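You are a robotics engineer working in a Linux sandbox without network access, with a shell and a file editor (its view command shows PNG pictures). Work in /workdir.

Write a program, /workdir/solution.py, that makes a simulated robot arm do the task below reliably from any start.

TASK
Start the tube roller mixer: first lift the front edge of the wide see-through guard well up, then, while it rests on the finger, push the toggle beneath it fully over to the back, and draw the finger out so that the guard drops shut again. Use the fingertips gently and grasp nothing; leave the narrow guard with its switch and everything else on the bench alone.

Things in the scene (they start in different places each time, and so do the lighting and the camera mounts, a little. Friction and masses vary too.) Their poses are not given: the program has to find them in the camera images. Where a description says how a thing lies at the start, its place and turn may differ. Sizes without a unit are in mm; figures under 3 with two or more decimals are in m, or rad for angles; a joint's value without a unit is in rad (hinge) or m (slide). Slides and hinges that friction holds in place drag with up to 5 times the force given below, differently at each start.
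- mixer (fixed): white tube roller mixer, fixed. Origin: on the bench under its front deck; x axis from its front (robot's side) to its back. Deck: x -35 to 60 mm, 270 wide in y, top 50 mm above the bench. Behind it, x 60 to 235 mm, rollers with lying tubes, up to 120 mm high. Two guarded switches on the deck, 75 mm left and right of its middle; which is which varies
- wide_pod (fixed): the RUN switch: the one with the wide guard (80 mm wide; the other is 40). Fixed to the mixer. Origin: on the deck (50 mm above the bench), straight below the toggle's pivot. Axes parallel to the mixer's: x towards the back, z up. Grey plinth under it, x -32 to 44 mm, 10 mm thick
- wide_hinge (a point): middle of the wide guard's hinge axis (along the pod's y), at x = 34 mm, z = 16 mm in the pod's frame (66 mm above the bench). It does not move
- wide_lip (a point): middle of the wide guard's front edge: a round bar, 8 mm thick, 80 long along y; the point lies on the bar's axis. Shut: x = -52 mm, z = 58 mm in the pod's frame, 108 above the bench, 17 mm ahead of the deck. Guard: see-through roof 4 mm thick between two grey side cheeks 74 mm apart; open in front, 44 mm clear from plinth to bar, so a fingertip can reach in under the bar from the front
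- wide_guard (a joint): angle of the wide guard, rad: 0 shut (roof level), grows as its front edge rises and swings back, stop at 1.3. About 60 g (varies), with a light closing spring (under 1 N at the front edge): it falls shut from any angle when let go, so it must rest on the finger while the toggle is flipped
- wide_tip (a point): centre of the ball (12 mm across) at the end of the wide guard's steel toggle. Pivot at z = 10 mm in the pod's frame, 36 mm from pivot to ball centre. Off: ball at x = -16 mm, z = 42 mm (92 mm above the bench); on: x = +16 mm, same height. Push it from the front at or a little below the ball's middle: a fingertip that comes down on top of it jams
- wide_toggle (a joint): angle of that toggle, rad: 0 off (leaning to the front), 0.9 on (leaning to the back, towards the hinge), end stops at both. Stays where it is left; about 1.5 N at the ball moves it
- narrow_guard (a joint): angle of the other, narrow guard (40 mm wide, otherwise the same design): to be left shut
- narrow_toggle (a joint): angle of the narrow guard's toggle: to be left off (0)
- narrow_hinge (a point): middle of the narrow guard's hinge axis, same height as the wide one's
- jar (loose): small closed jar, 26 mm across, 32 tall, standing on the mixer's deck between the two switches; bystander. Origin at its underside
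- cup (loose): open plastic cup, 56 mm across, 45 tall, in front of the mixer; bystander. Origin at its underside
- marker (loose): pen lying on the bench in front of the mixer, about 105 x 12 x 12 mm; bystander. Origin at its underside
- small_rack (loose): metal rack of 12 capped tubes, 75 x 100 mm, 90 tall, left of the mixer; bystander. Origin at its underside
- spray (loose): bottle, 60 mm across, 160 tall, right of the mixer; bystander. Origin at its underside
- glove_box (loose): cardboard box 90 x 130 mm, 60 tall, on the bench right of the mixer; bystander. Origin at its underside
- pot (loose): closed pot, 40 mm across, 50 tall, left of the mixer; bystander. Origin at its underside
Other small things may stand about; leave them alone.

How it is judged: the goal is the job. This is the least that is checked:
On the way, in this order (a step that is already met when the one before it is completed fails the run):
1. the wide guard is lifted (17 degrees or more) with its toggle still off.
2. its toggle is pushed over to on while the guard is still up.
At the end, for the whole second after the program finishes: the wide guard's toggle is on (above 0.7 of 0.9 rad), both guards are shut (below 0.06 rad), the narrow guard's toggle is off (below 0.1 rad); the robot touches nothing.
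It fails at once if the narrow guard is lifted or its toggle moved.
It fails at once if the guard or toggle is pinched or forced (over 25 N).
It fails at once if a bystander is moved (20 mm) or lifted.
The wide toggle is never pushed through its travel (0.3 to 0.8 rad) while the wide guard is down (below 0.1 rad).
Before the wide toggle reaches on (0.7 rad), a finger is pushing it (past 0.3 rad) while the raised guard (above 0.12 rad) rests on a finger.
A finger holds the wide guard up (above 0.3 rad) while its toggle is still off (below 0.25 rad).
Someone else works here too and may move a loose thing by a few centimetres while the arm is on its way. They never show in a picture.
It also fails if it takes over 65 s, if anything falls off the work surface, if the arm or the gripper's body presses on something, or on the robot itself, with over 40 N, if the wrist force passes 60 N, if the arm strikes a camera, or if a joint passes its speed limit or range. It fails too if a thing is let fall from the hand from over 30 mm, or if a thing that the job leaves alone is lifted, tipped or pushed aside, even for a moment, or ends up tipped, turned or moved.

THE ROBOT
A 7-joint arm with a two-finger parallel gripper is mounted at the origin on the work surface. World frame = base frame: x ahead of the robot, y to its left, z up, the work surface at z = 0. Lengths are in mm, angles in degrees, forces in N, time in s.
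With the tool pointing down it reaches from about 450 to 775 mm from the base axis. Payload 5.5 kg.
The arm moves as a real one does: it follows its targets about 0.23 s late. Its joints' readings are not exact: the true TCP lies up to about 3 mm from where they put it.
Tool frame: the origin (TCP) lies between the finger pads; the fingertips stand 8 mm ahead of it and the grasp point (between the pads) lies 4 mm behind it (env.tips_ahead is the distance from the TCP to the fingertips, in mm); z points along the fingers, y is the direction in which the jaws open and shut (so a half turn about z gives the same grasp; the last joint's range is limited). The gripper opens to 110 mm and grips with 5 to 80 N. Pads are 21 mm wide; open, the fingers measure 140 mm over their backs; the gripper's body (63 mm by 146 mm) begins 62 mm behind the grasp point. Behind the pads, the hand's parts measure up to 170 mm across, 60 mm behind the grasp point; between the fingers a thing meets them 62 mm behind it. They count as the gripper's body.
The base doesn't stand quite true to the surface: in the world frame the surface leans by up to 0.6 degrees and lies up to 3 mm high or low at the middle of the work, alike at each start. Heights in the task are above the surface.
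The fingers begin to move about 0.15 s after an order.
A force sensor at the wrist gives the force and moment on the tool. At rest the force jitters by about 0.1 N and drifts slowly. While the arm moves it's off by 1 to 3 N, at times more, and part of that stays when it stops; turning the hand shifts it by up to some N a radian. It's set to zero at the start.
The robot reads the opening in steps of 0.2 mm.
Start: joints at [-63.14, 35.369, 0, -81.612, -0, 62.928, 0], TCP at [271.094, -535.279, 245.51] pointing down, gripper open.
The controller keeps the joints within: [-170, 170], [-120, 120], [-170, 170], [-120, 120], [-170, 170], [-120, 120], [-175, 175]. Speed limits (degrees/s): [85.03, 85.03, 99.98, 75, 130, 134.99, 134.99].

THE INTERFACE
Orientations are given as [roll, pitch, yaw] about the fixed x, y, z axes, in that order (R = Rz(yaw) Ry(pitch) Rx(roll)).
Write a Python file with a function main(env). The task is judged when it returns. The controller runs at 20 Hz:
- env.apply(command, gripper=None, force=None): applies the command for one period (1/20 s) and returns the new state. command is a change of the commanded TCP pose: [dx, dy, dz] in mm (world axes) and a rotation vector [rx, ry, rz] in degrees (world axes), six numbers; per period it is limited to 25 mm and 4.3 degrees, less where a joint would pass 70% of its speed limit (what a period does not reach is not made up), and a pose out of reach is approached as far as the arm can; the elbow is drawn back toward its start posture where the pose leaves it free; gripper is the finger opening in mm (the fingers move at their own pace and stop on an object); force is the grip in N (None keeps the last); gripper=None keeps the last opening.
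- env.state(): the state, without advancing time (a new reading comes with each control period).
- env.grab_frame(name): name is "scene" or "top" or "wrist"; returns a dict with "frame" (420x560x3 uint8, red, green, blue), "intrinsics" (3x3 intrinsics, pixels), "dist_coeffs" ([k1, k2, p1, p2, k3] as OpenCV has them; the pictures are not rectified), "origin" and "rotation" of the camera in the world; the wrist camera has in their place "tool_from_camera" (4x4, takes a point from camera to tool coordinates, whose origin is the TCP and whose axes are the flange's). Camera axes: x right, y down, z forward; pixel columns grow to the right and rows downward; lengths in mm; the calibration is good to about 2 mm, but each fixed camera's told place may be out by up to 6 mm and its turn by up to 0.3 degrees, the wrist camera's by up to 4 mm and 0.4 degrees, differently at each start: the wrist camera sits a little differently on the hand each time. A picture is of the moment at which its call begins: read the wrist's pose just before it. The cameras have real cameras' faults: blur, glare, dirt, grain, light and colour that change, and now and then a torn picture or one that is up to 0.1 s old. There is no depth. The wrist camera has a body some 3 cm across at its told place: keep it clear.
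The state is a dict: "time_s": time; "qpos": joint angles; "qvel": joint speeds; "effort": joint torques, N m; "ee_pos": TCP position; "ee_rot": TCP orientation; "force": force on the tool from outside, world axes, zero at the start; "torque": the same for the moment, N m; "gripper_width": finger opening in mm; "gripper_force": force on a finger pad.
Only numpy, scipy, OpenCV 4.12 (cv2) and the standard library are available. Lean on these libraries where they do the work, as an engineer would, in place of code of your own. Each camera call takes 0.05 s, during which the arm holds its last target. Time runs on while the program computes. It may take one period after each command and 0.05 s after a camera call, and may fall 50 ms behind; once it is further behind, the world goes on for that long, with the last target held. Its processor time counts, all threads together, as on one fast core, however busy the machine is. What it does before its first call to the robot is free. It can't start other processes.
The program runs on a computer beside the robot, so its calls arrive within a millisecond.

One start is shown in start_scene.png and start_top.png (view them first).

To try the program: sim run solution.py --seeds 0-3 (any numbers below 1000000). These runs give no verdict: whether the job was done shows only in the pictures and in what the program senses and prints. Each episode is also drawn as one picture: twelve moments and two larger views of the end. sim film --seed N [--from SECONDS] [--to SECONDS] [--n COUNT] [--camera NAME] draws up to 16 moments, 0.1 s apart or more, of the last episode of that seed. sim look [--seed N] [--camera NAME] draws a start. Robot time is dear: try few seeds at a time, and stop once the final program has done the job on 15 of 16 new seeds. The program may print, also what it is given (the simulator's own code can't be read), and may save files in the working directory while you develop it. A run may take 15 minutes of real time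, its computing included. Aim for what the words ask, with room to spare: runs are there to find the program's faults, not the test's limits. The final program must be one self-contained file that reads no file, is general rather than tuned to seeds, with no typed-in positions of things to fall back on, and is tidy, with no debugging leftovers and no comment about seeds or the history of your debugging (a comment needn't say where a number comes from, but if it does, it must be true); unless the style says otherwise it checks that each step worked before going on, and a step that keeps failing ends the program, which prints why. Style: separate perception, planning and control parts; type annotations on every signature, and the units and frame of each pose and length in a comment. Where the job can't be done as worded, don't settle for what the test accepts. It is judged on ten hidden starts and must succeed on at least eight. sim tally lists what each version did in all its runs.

View /workdir/start_scene.png

View /workdir/start_top.png

```bash
cd /workdir; ls -la; sim --help; nproc; python3 -c "import cv2,scipy,numpy;print(cv2.__version__,scipy.__version__,numpy.__version__)"
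```

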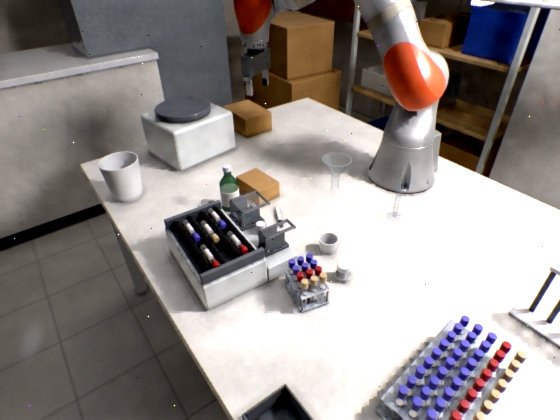

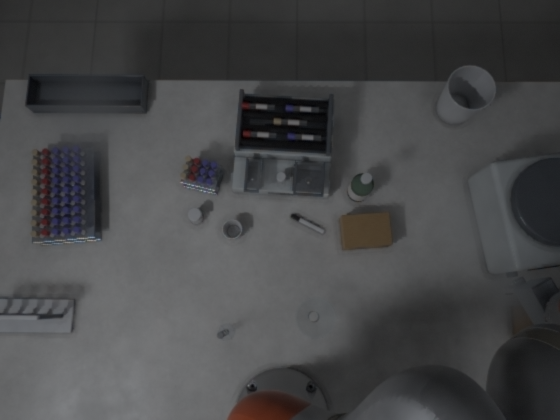

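```text
total 496
drwxr-xr-x  3 agent agent   4096 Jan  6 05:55 .
drwxr-xr-x 23 root  root    4096 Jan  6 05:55 ..
drwxr-xr-x  2 agent agent   4096 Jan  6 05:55 pics
-rw-r--r--  1 agent agent 291891 Jan  1  1970 start_scene.png
-rw-r--r--  1 agent agent 199634 Jan  1  1970 start_top.png
usage: sim [-h] {run,look,film,tally} ...

positional arguments:
  {run,look,film,tally}

options:
  -h, --help            show this help message and exit
4
4.12.0 1.16.1 2.3.5
```

```bash
cd /workdir; for c in run look film tally; do sim $c --help; done; sim tally; sim look --seed 1 --camera wrist; ls pics
```

```text
usage: sim run [-h] [--seeds SEEDS] [--film] program

positional arguments:
  program

options:
  -h, --help     show this help message and exit
  --seeds SEEDS
  --film
usage: sim look [-h] [--seed SEED] [--camera CAMERA]

options:
  -h, --help       show this help message and exit
  --seed SEED
  --camera CAMERA
usage: sim film [-h] [--seed SEED] [--from START] [--to STOP] [--n N]
                [--camera CAMERA]

options:
  -h, --help       show this help message and exit
  --seed SEED
  --from START
  --to STOP
  --n N
  --camera CAMERA
usage: sim tally [-h] [program]

positional arguments:
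  program

options:
  -h, --help  show this help message and exit
no runs yet
picture: /workdir/pics/look_1.png
look_1.png
```

View /workdir/pics/look_1.png

```bash
cd /workdir; for s in 2 3 4 5 6 7; do sim look --seed $s --camera top; cp pics/look_$s.png pics/top_$s.png; sim look --seed $s --camera scene;  cp pics/look_$s.png pics/scene_$s.png; done; python3 -c "
import cv2,numpy as np
for c in ['top','scene']:
  I=[cv2.imread(f'pics/{c}_{s}.png') for s in range(2,8)]
  print(I[0].shape)
  cv2.imwrite(f'pics/{c}s.png',np.vstack([np.hstack(I[:3]),np.hstack(I[3:])]))
"
```

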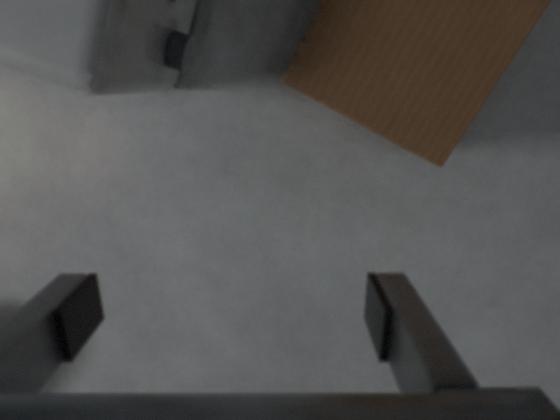

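```text
picture: /workdir/pics/look_2.png
picture: /workdir/pics/look_3.png
picture: /workdir/pics/look_4.png
picture: /workdir/pics/look_5.png
picture: /workdir/pics/look_6.png
picture: /workdir/pics/look_7.png
picture: /workdir/pics/look_8.png
picture: /workdir/pics/look_9.png
picture: /workdir/pics/look_10.png
picture: /workdir/pics/look_11.png
picture: /workdir/pics/look_12.png
picture: /workdir/pics/look_13.png
(420, 560, 3)
(420, 560, 3)
```

```bash
cd /workdir; rm pics/top_* pics/scene_*; python3 -c "
import cv2,numpy as np
for c,o in [('top',2),('scene',3)]:
  I=[cv2.imread(f'pics/look_{s}.png') for s in range(o,14,2)]
  cv2.imwrite(f'pics/{c}s.png',np.vstack([np.hstack(I[:3]),np.hstack(I[3:])]))
"
```

View /workdir/pics/tops.png

View /workdir/pics/scenes.png

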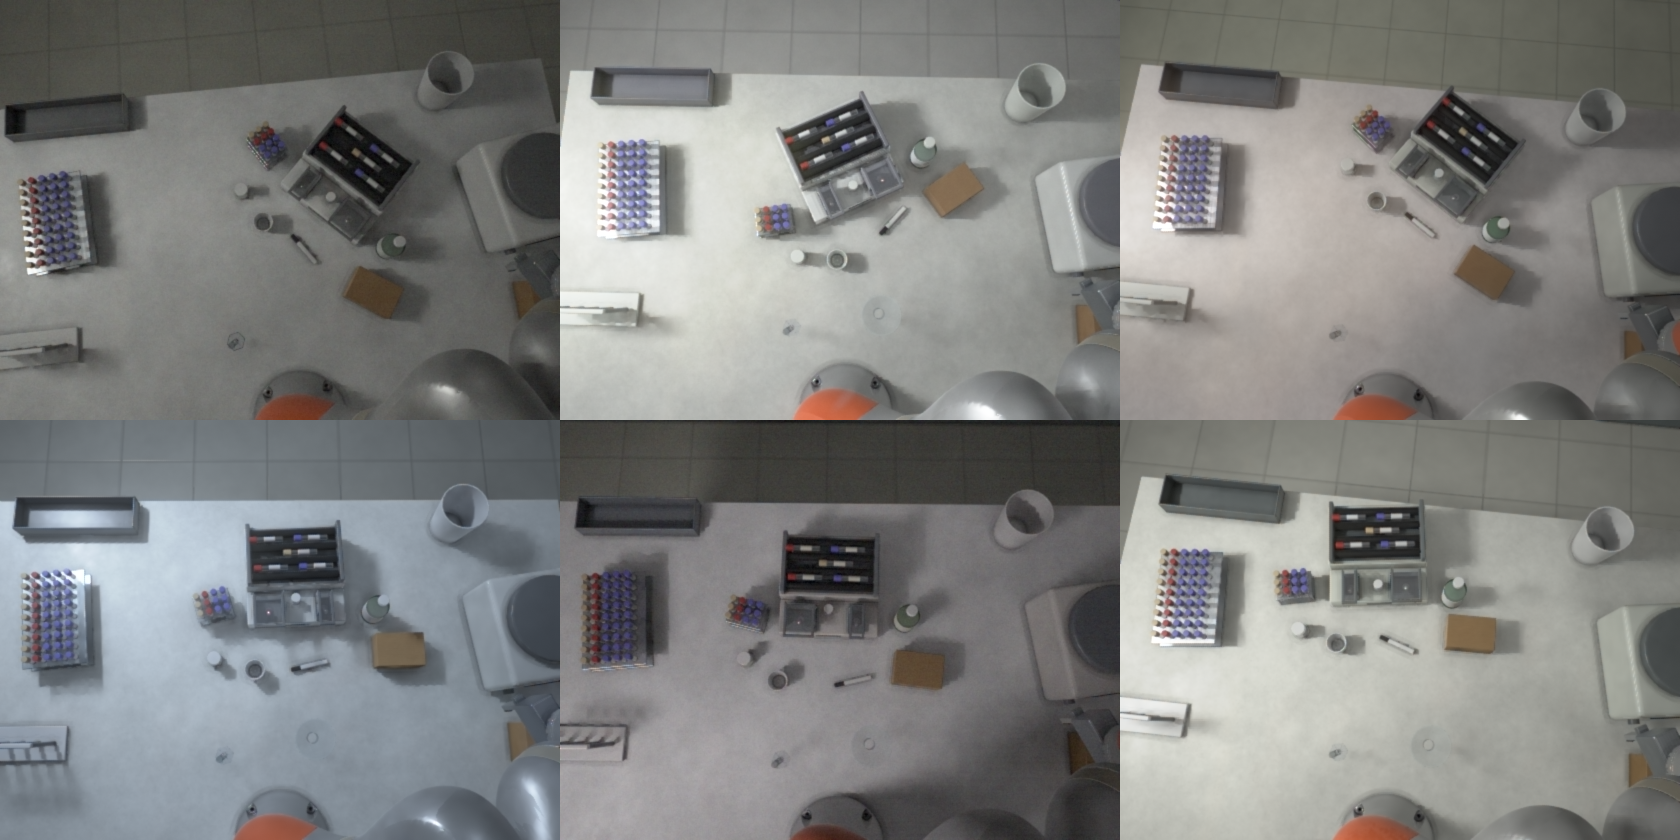

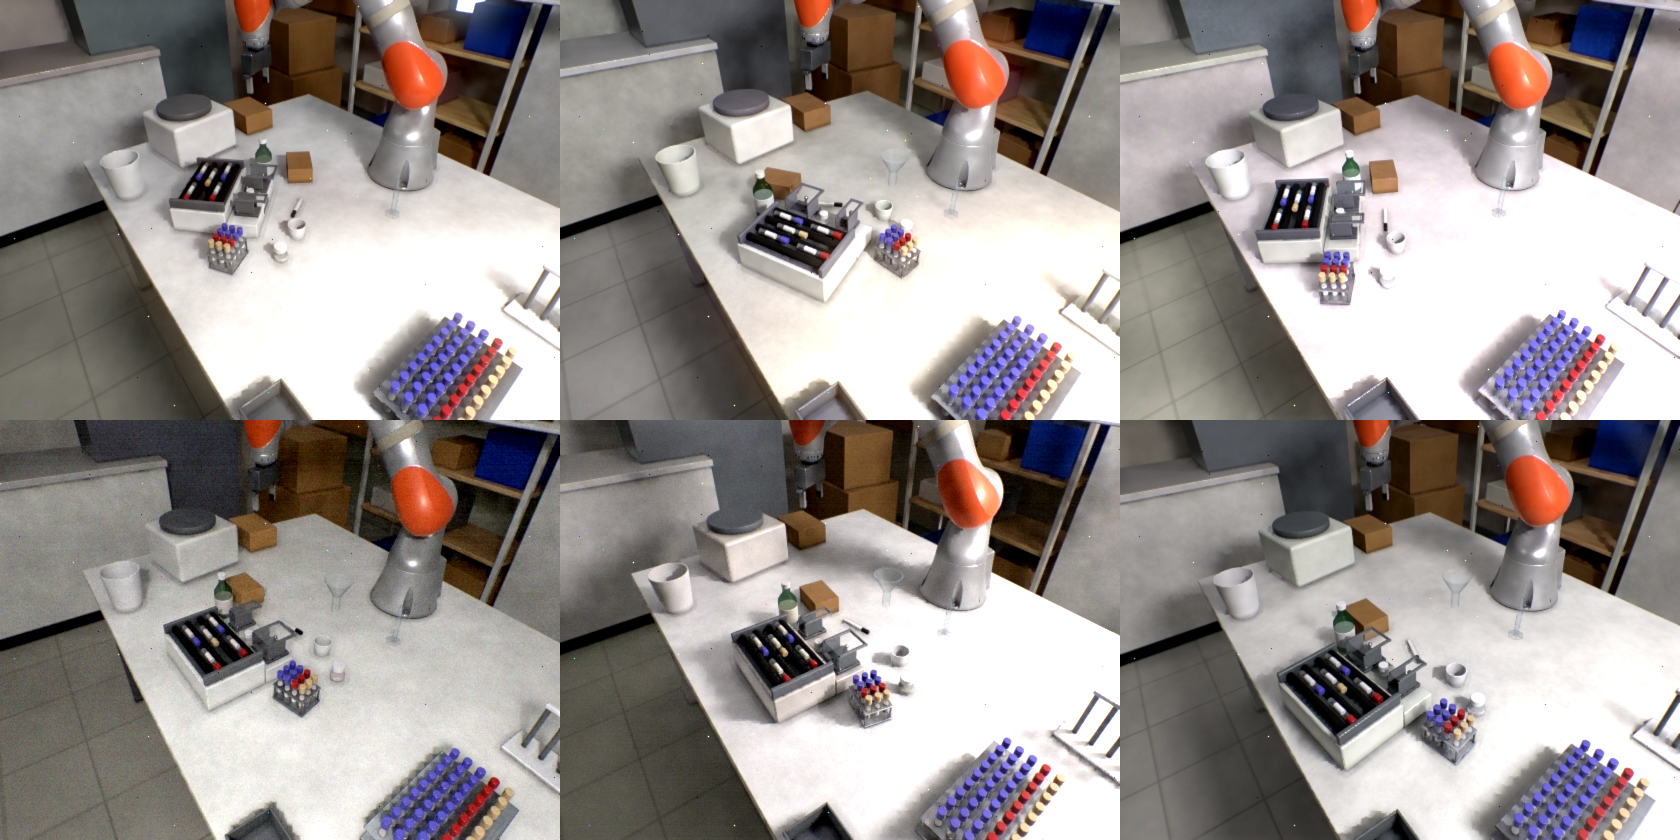

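```bash
cd /workdir; mkdir -p data dev; cat > dev/grab.py <<'E'
import pickle, time, numpy as np
def main(env):
    s=env.state(); d={'state':s}
    for n in ['top','scene','wrist']:
        d[n]=env.grab_frame(n)
    d['top2']=env.grab_frame('top')
    k=int(time.time()*1000)
    pickle.dump(d,open(f'/workdir/data/start_{k}.pkl','wb'))
    np.set_printoptions(precision=3,suppress=True)
    print(k,s,env.tips_ahead,[a for a in dir(env) if not a.startswith('_')])
    for n in ['top','scene','wrist']:
        print(n,{k:v for k,v in d[n].items() if k!='frame'})
E
sim run dev/grab.py --seeds 0-1; ls data pics
```

```text
seed 0: ran (1.5 s)
  peaks (forces smoothed over 0.04 s; joint_speed as a share of its limit): {'wrist_N': 0.05, 'joint_speed': 0.0}
  printed:
    1799215225397 {'time_s': 0.0, 'qpos': array([-63.141,  35.368,   0.003, -81.612,  -0.   ,  62.924,   0.003]), 'qvel': array([-0.22 , -0.083, -0.191, -0.007,  0.107,  0.301,  0.035]), 'effort': array([ -0.283, -60.008,  -0.655,  24.702,  -0.664,   0.006,   0.013]), 'ee_pos': array([ 271.114, -535.295,  245.521]), 'ee_rot': array([179.998,   0.096, 116.858]), 'force': array([0., 0., 0.]), 'torque': array([-0.001, -0.001, -0.002]), 'gripper_force': 0.0, 'gripper_width': 110.432} 8.0 ['Unreachable', 'apply', 'grab_frame', 'state', 'tips_ahead']
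    top {'intrinsics': array([[464.293,   0.   , 279.5  ],
           [  0.   , 464.293, 209.5  ],
           [  0.   ,   0.   ,   1.   ]]), 'dist_coeffs': array([0., 0., 0., 0., 0.]), 'origin': array([ 301.045,   -2.781, 1271.738]), 'rotation': array([-168.382,    0.031,  -90.417])}
    scene {'intrinsics': array([[379.558,   0.   , 279.019],
           [  0.   , 379.12 , 208.52 ],
           [  0.   ,   0.   ,   1.   ]]), 'dist_coeffs': array([-0.055,  0.061,  0.   ,  0.001, -0.021]), 'origin': array([1029.377,  725.97 ,  782.735]), 'rotation': array([-128.835,   -0.35 ,  145.222])}
    wrist {'intrinsics': array([[378.35 ,   0.   , 280.375],
           [  0.   , 378.175, 209.85 ],
           [  0.   ,   0.   ,   1.   ]]), 'dist_coeffs': array([-0.028,  0.018,  0.   ,  0.   ,  0.   ]), 'tool_from_camera': array([[   0.   ,    0.949,    0.316,  -81.498],
           [  -1.   ,    0.   ,    0.001,  -17.751],
           [   0.001,   -0.316,    0.949, -129.81 ],
           [   0.   ,    0.   ,    0.   ,    1.   ]])}
seed 1: ran (1.5 s)
  peaks (forces smoothed over 0.04 s; joint_speed as a share of its limit): {'wrist_N': 0.05, 'joint_speed': 0.0}
  printed:
    1799215219800 {'time_s': 0.0, 'qpos': array([-63.14 ,  35.369,   0.   , -81.613,   0.   ,  62.929,  -0.001]), 'qvel': array([-0.187, -0.001,  0.233,  0.186,  0.135,  0.132,  0.099]), 'effort': array([ -0.281, -59.995,  -0.648,  24.719,  -0.652,   0.011,   0.012]), 'ee_pos': array([ 271.094, -535.263,  245.495]), 'ee_rot': array([179.999,   0.089, 116.861]), 'force': array([0., 0., 0.]), 'torque': array([ 0.002, -0.005,  0.001]), 'gripper_force': 0.0, 'gripper_width': 110.432} 8.0 ['Unreachable', 'apply', 'grab_frame', 'state', 'tips_ahead']
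    top {'intrinsics': array([[464.293,   0.   , 279.5  ],
           [  0.   , 464.293, 209.5  ],
           [  0.   ,   0.   ,   1.   ]]), 'dist_coeffs': array([0., 0., 0., 0., 0.]), 'origin': array([ 283.453,    7.75 , 1292.747]), 'rotation': array([-167.96 ,    0.659,  -92.295])}
    scene {'intrinsics': array([[379.558,   0.   , 279.019],
           [  0.   , 379.12 , 208.52 ],
           [  0.   ,   0.   ,   1.   ]]), 'dist_coeffs': array([-0.055,  0.061,  0.   ,  0.001, -0.021]), 'origin': array([1032.326,  704.632,  744.33 ]), 'rotation': array([-128.319,   -0.22 ,  143.954])}
    wrist {'intrinsics': array([[378.35 ,   0.   , 280.375],
           [  0.   , 378.175, 209.85 ],
           [  0.   ,   0.   ,   1.   ]]), 'dist_coeffs': array([-0.028,  0.018,  0.   ,  0.   ,  0.   ]), 'tool_from_camera': array([[   0.   ,    0.949,    0.316,  -81.497],
           [  -1.   ,    0.   ,    0.001,  -17.752],
           [   0.001,   -0.316,    0.949, -129.808],
           [   0.   ,    0.   ,    0.   ,    1.   ]])}
2 run
data:
start_1799215219800.pkl
start_1799215225397.pkl

pics:
look_1.png
look_10.png
look_11.png
look_12.png
look_13.png
look_2.png
look_3.png
look_4.png
look_5.png
look_6.png
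look_7.png
look_8.png
look_9.png
scenes.png
tops.png
```

```bash
cd /workdir; cat > dev/ortho.py <<'E'
import pickle,glob,cv2,numpy as np
from scipy.spatial.transform import Rotation as Ro
out=[]
for f in sorted(glob.glob('data/start_*')):
    d=pickle.load(open(f,'rb')); c=d['top']
    R=Ro.from_euler('xyz',c['rotation'],degrees=True).as_matrix()
    xs=np.arange(1000,100,-1.);ys=np.arange(450,-450,-1.)
    X,Y=np.meshgrid(xs,ys,indexing='ij')
    P=(np.stack([X,Y,0*X+90],-1)-c['origin'])@R
    K=c['intrinsics']
    u=K[0,0]*P[...,0]/P[...,2]+K[0,2];v=K[1,1]*P[...,1]/P[...,2]+K[1,2]
    I=cv2.remap(c['frame'],u.astype('f4'),v.astype('f4'),cv2.INTER_CUBIC)[...,::-1].copy()
    I=cv2.convertScaleAbs(I,alpha=150/np.median(I))
    for x in range(200,1000,100): cv2.putText(I,str(x),(0,1000-x),0,.5,(0,0,255)); cv2.line(I,(0,1000-x),(900,1000-x),(0,0,255))
    cv2.line(I,(450,0),(450,900),(0,0,255))
    out.append(I)
cv2.imwrite('pics/o.png',np.hstack(out))
E
python3 dev/ortho.py
```

View /workdir/pics/o.png

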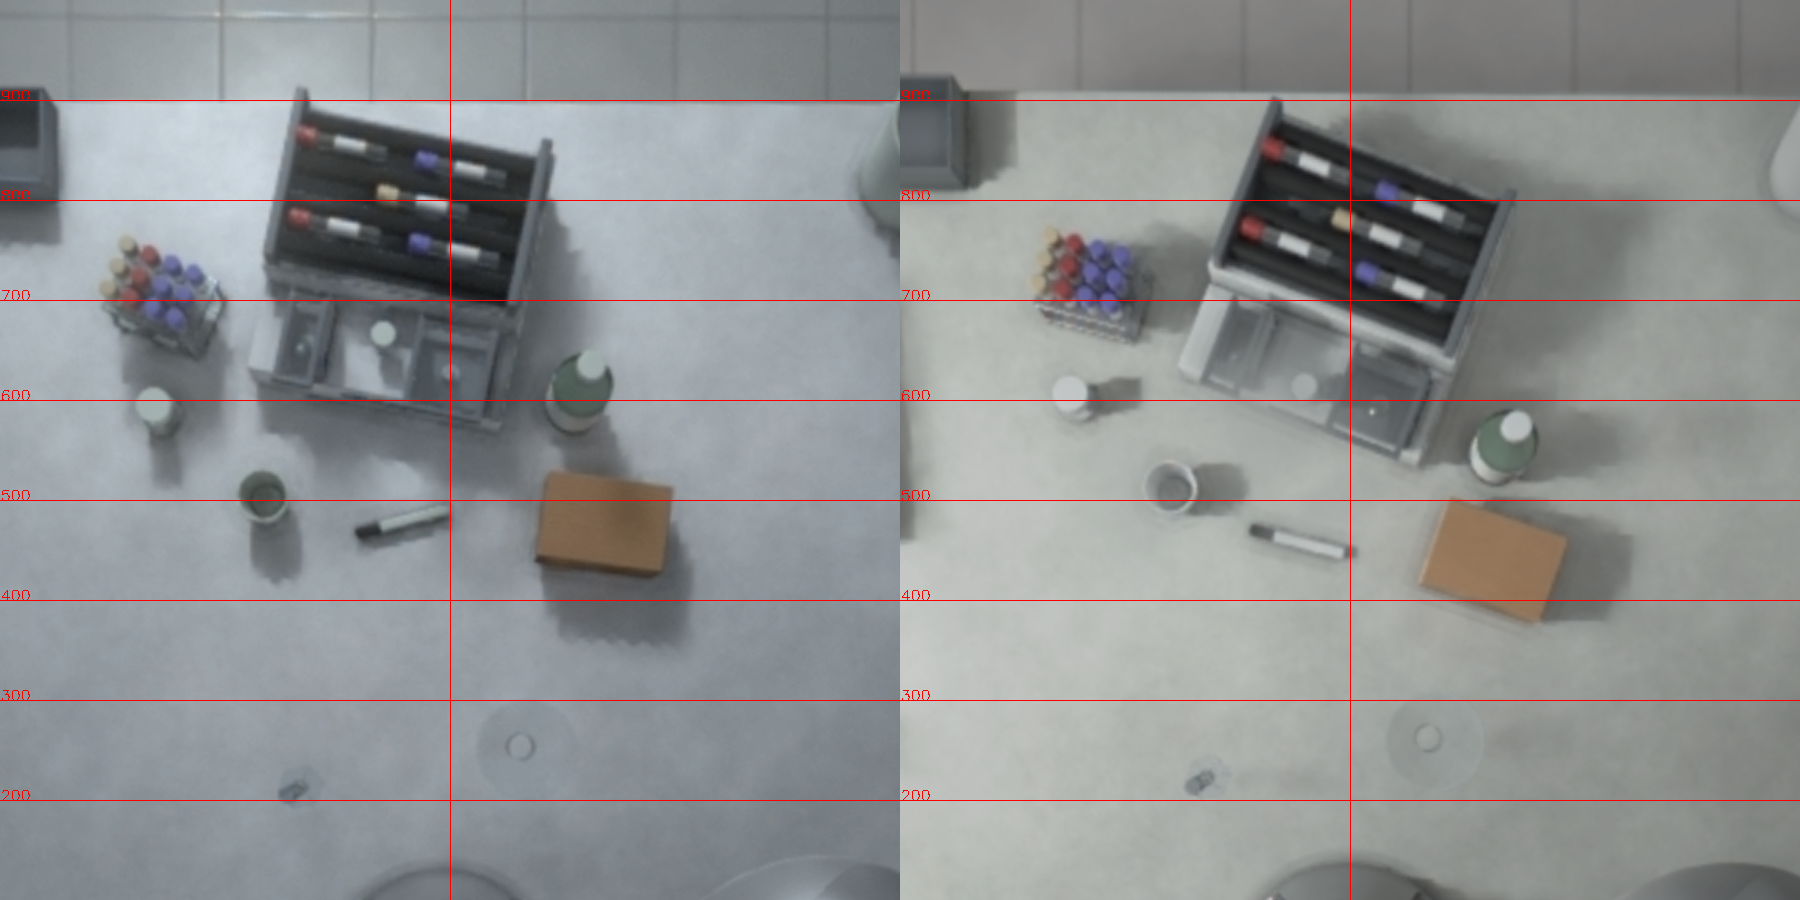

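```bash
cd /workdir; cat > dev/lib0.py <<'E'
import numpy as np, cv2
from scipy.spatial.transform import Rotation as Ro
def rz(a): return Ro.from_euler('z',a,degrees=True).as_matrix()
def coarse(c):
    R=Ro.from_euler('xyz',c['rotation'],degrees=True).as_matrix()
    S=4.
    xs=np.arange(300,1100,S);ys=np.arange(-500,500,S)
    X,Y=np.meshgrid(xs,ys,indexing='ij')
    P=(np.stack([X,Y,0*X+100],-1)-c['origin'])@R
    K=c['intrinsics']
    u=K[0,0]*P[...,0]/P[...,2]+K[0,2];v=K[1,1]*P[...,1]/P[...,2]+K[1,2]
    g=cv2.GaussianBlur(cv2.cvtColor(c['frame'],cv2.COLOR_RGB2GRAY).astype('f4'),(0,0),.7)
    I=np.log(cv2.remap(g,u.astype('f4'),v.astype('f4'),cv2.INTER_LINEAR,borderMode=cv2.BORDER_REPLICATE)+8)
    t=np.arange(-50,51)*S; A,B=np.meshgrid(t,t,indexing='ij')
    best=[]
    for yaw in np.arange(-60,61,2.):
        cs,sn=np.cos(np.radians(yaw)),np.sin(np.radians(yaw))
        a=cs*A+sn*B; b=-sn*A+cs*B
        inn=((abs(a)<68)&(abs(b)<118)).astype('f4')
        out=((a>-110)&(a<68)&(abs(b)<155)).astype('f4')-inn
        T=out/out.sum()-inn/inn.sum()
        r=cv2.filter2D(I,-1,T,borderType=cv2.BORDER_REPLICATE)
        _,m,_,l=cv2.minMaxLoc(r)
        best.append((m,yaw,xs[l[1]],ys[l[0]]))
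    m,yaw,x,y=max(best)
    o=np.array([x,y,0])-rz(yaw)@[150,0,0]
    return o,yaw,m
def toolR(yaw,tilt,roll=0):
    a=np.radians(tilt)
    return rz(yaw)@Ro.from_euler('x',roll,degrees=True).as_matrix()@np.array([[-np.cos(a),0,np.sin(a)],[0,1,0],[-np.sin(a),0,-np.cos(a)]])
class Arm:
    def __init__(s,env):
        s.env=env; st=env.state(); s.p=st['ee_pos'].copy(); s.R=Ro.from_euler('xyz',st['ee_rot'],degrees=True); s.log=[]
    def step(s,p,R,**k):
        st=s.env.apply(np.r_[p-s.p,(R*s.R.inv()).as_rotvec(degrees=True)],**k); s.p=p.copy(); s.R=R; s.log.append((st,p.copy())); return st
    def move(s,p,R,v=250,w=45,**k):
        R=Ro.from_matrix(R); p0=s.p.copy();R0=s.R; rv=(R*R0.inv()).as_rotvec()
        n=int(max(np.linalg.norm(p-p0)/v,np.degrees(np.linalg.norm(rv))/w)*1.57*20)+4
        for i in range(1,n+1):
            f=.5-.5*np.cos(np.pi*i/n)
            s.step(p0+f*(p-p0),Ro.from_rotvec(f*rv)*R0,**k)
    def wait(s,n,**k):
        for i in range(n): st=s.step(s.p,s.R,**k)
        return st
E
cat > dev/explore_main.py <<'E'
import pickle,time
def main(env):
    np.set_printoptions(precision=2,suppress=True)
    d={n:env.grab_frame(n) for n in ['top','scene','wrist']}
    o,yaw,m=coarse(d['top']); print(o,yaw,m); d['coarse']=(o,yaw)
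    a=Arm(env); d['views']=[]
    a.move(a.p+[0,0,80],a.R.as_matrix())
    a.move(np.array([520,-300,330.]),toolR(-30,0))
    for (x,y,z,t,r,g) in [(-30,0,290,18,0,110),(-60,75,190,22,0,110),(-20,130,200,15,-25,60),(-20,-130,200,15,25,60),(-60,-75,190,22,0,0),(-40,0,200,-10,0,0)]:
        p=o+rz(yaw)@[x,y,z]; a.move(p,toolR(yaw,t,r),gripper=g,force=10); st=a.wait(14)
        st=env.state(); f=env.grab_frame('wrist'); d['views'].append((st,f,env.grab_frame('scene')))
        print(st['time_s'],st['ee_pos']-p,st['qpos'],st['force'],st['gripper_width'])
    d['log']=a.log
    pickle.dump(d,open(f'/workdir/data/ex_{int(o[0])}_{int(o[1])}_{int(yaw)}.pkl','wb'))
E
cat dev/lib0.py dev/explore_main.py > dev/explore.py
python3 -c "
import sys,pickle,glob;sys.path.insert(0,'dev')
from lib0 import *
for f in glob.glob('data/start*'): print(coarse(pickle.load(open(f,'rb'))['top']))"
```

```text
(array([625.27785989,  83.18675362,   0.        ]), np.float64(-12.0), 0.569537341594696)
(array([620.92242181,  52.19098901,   0.        ]), np.float64(-22.0), 0.6947773098945618)
```

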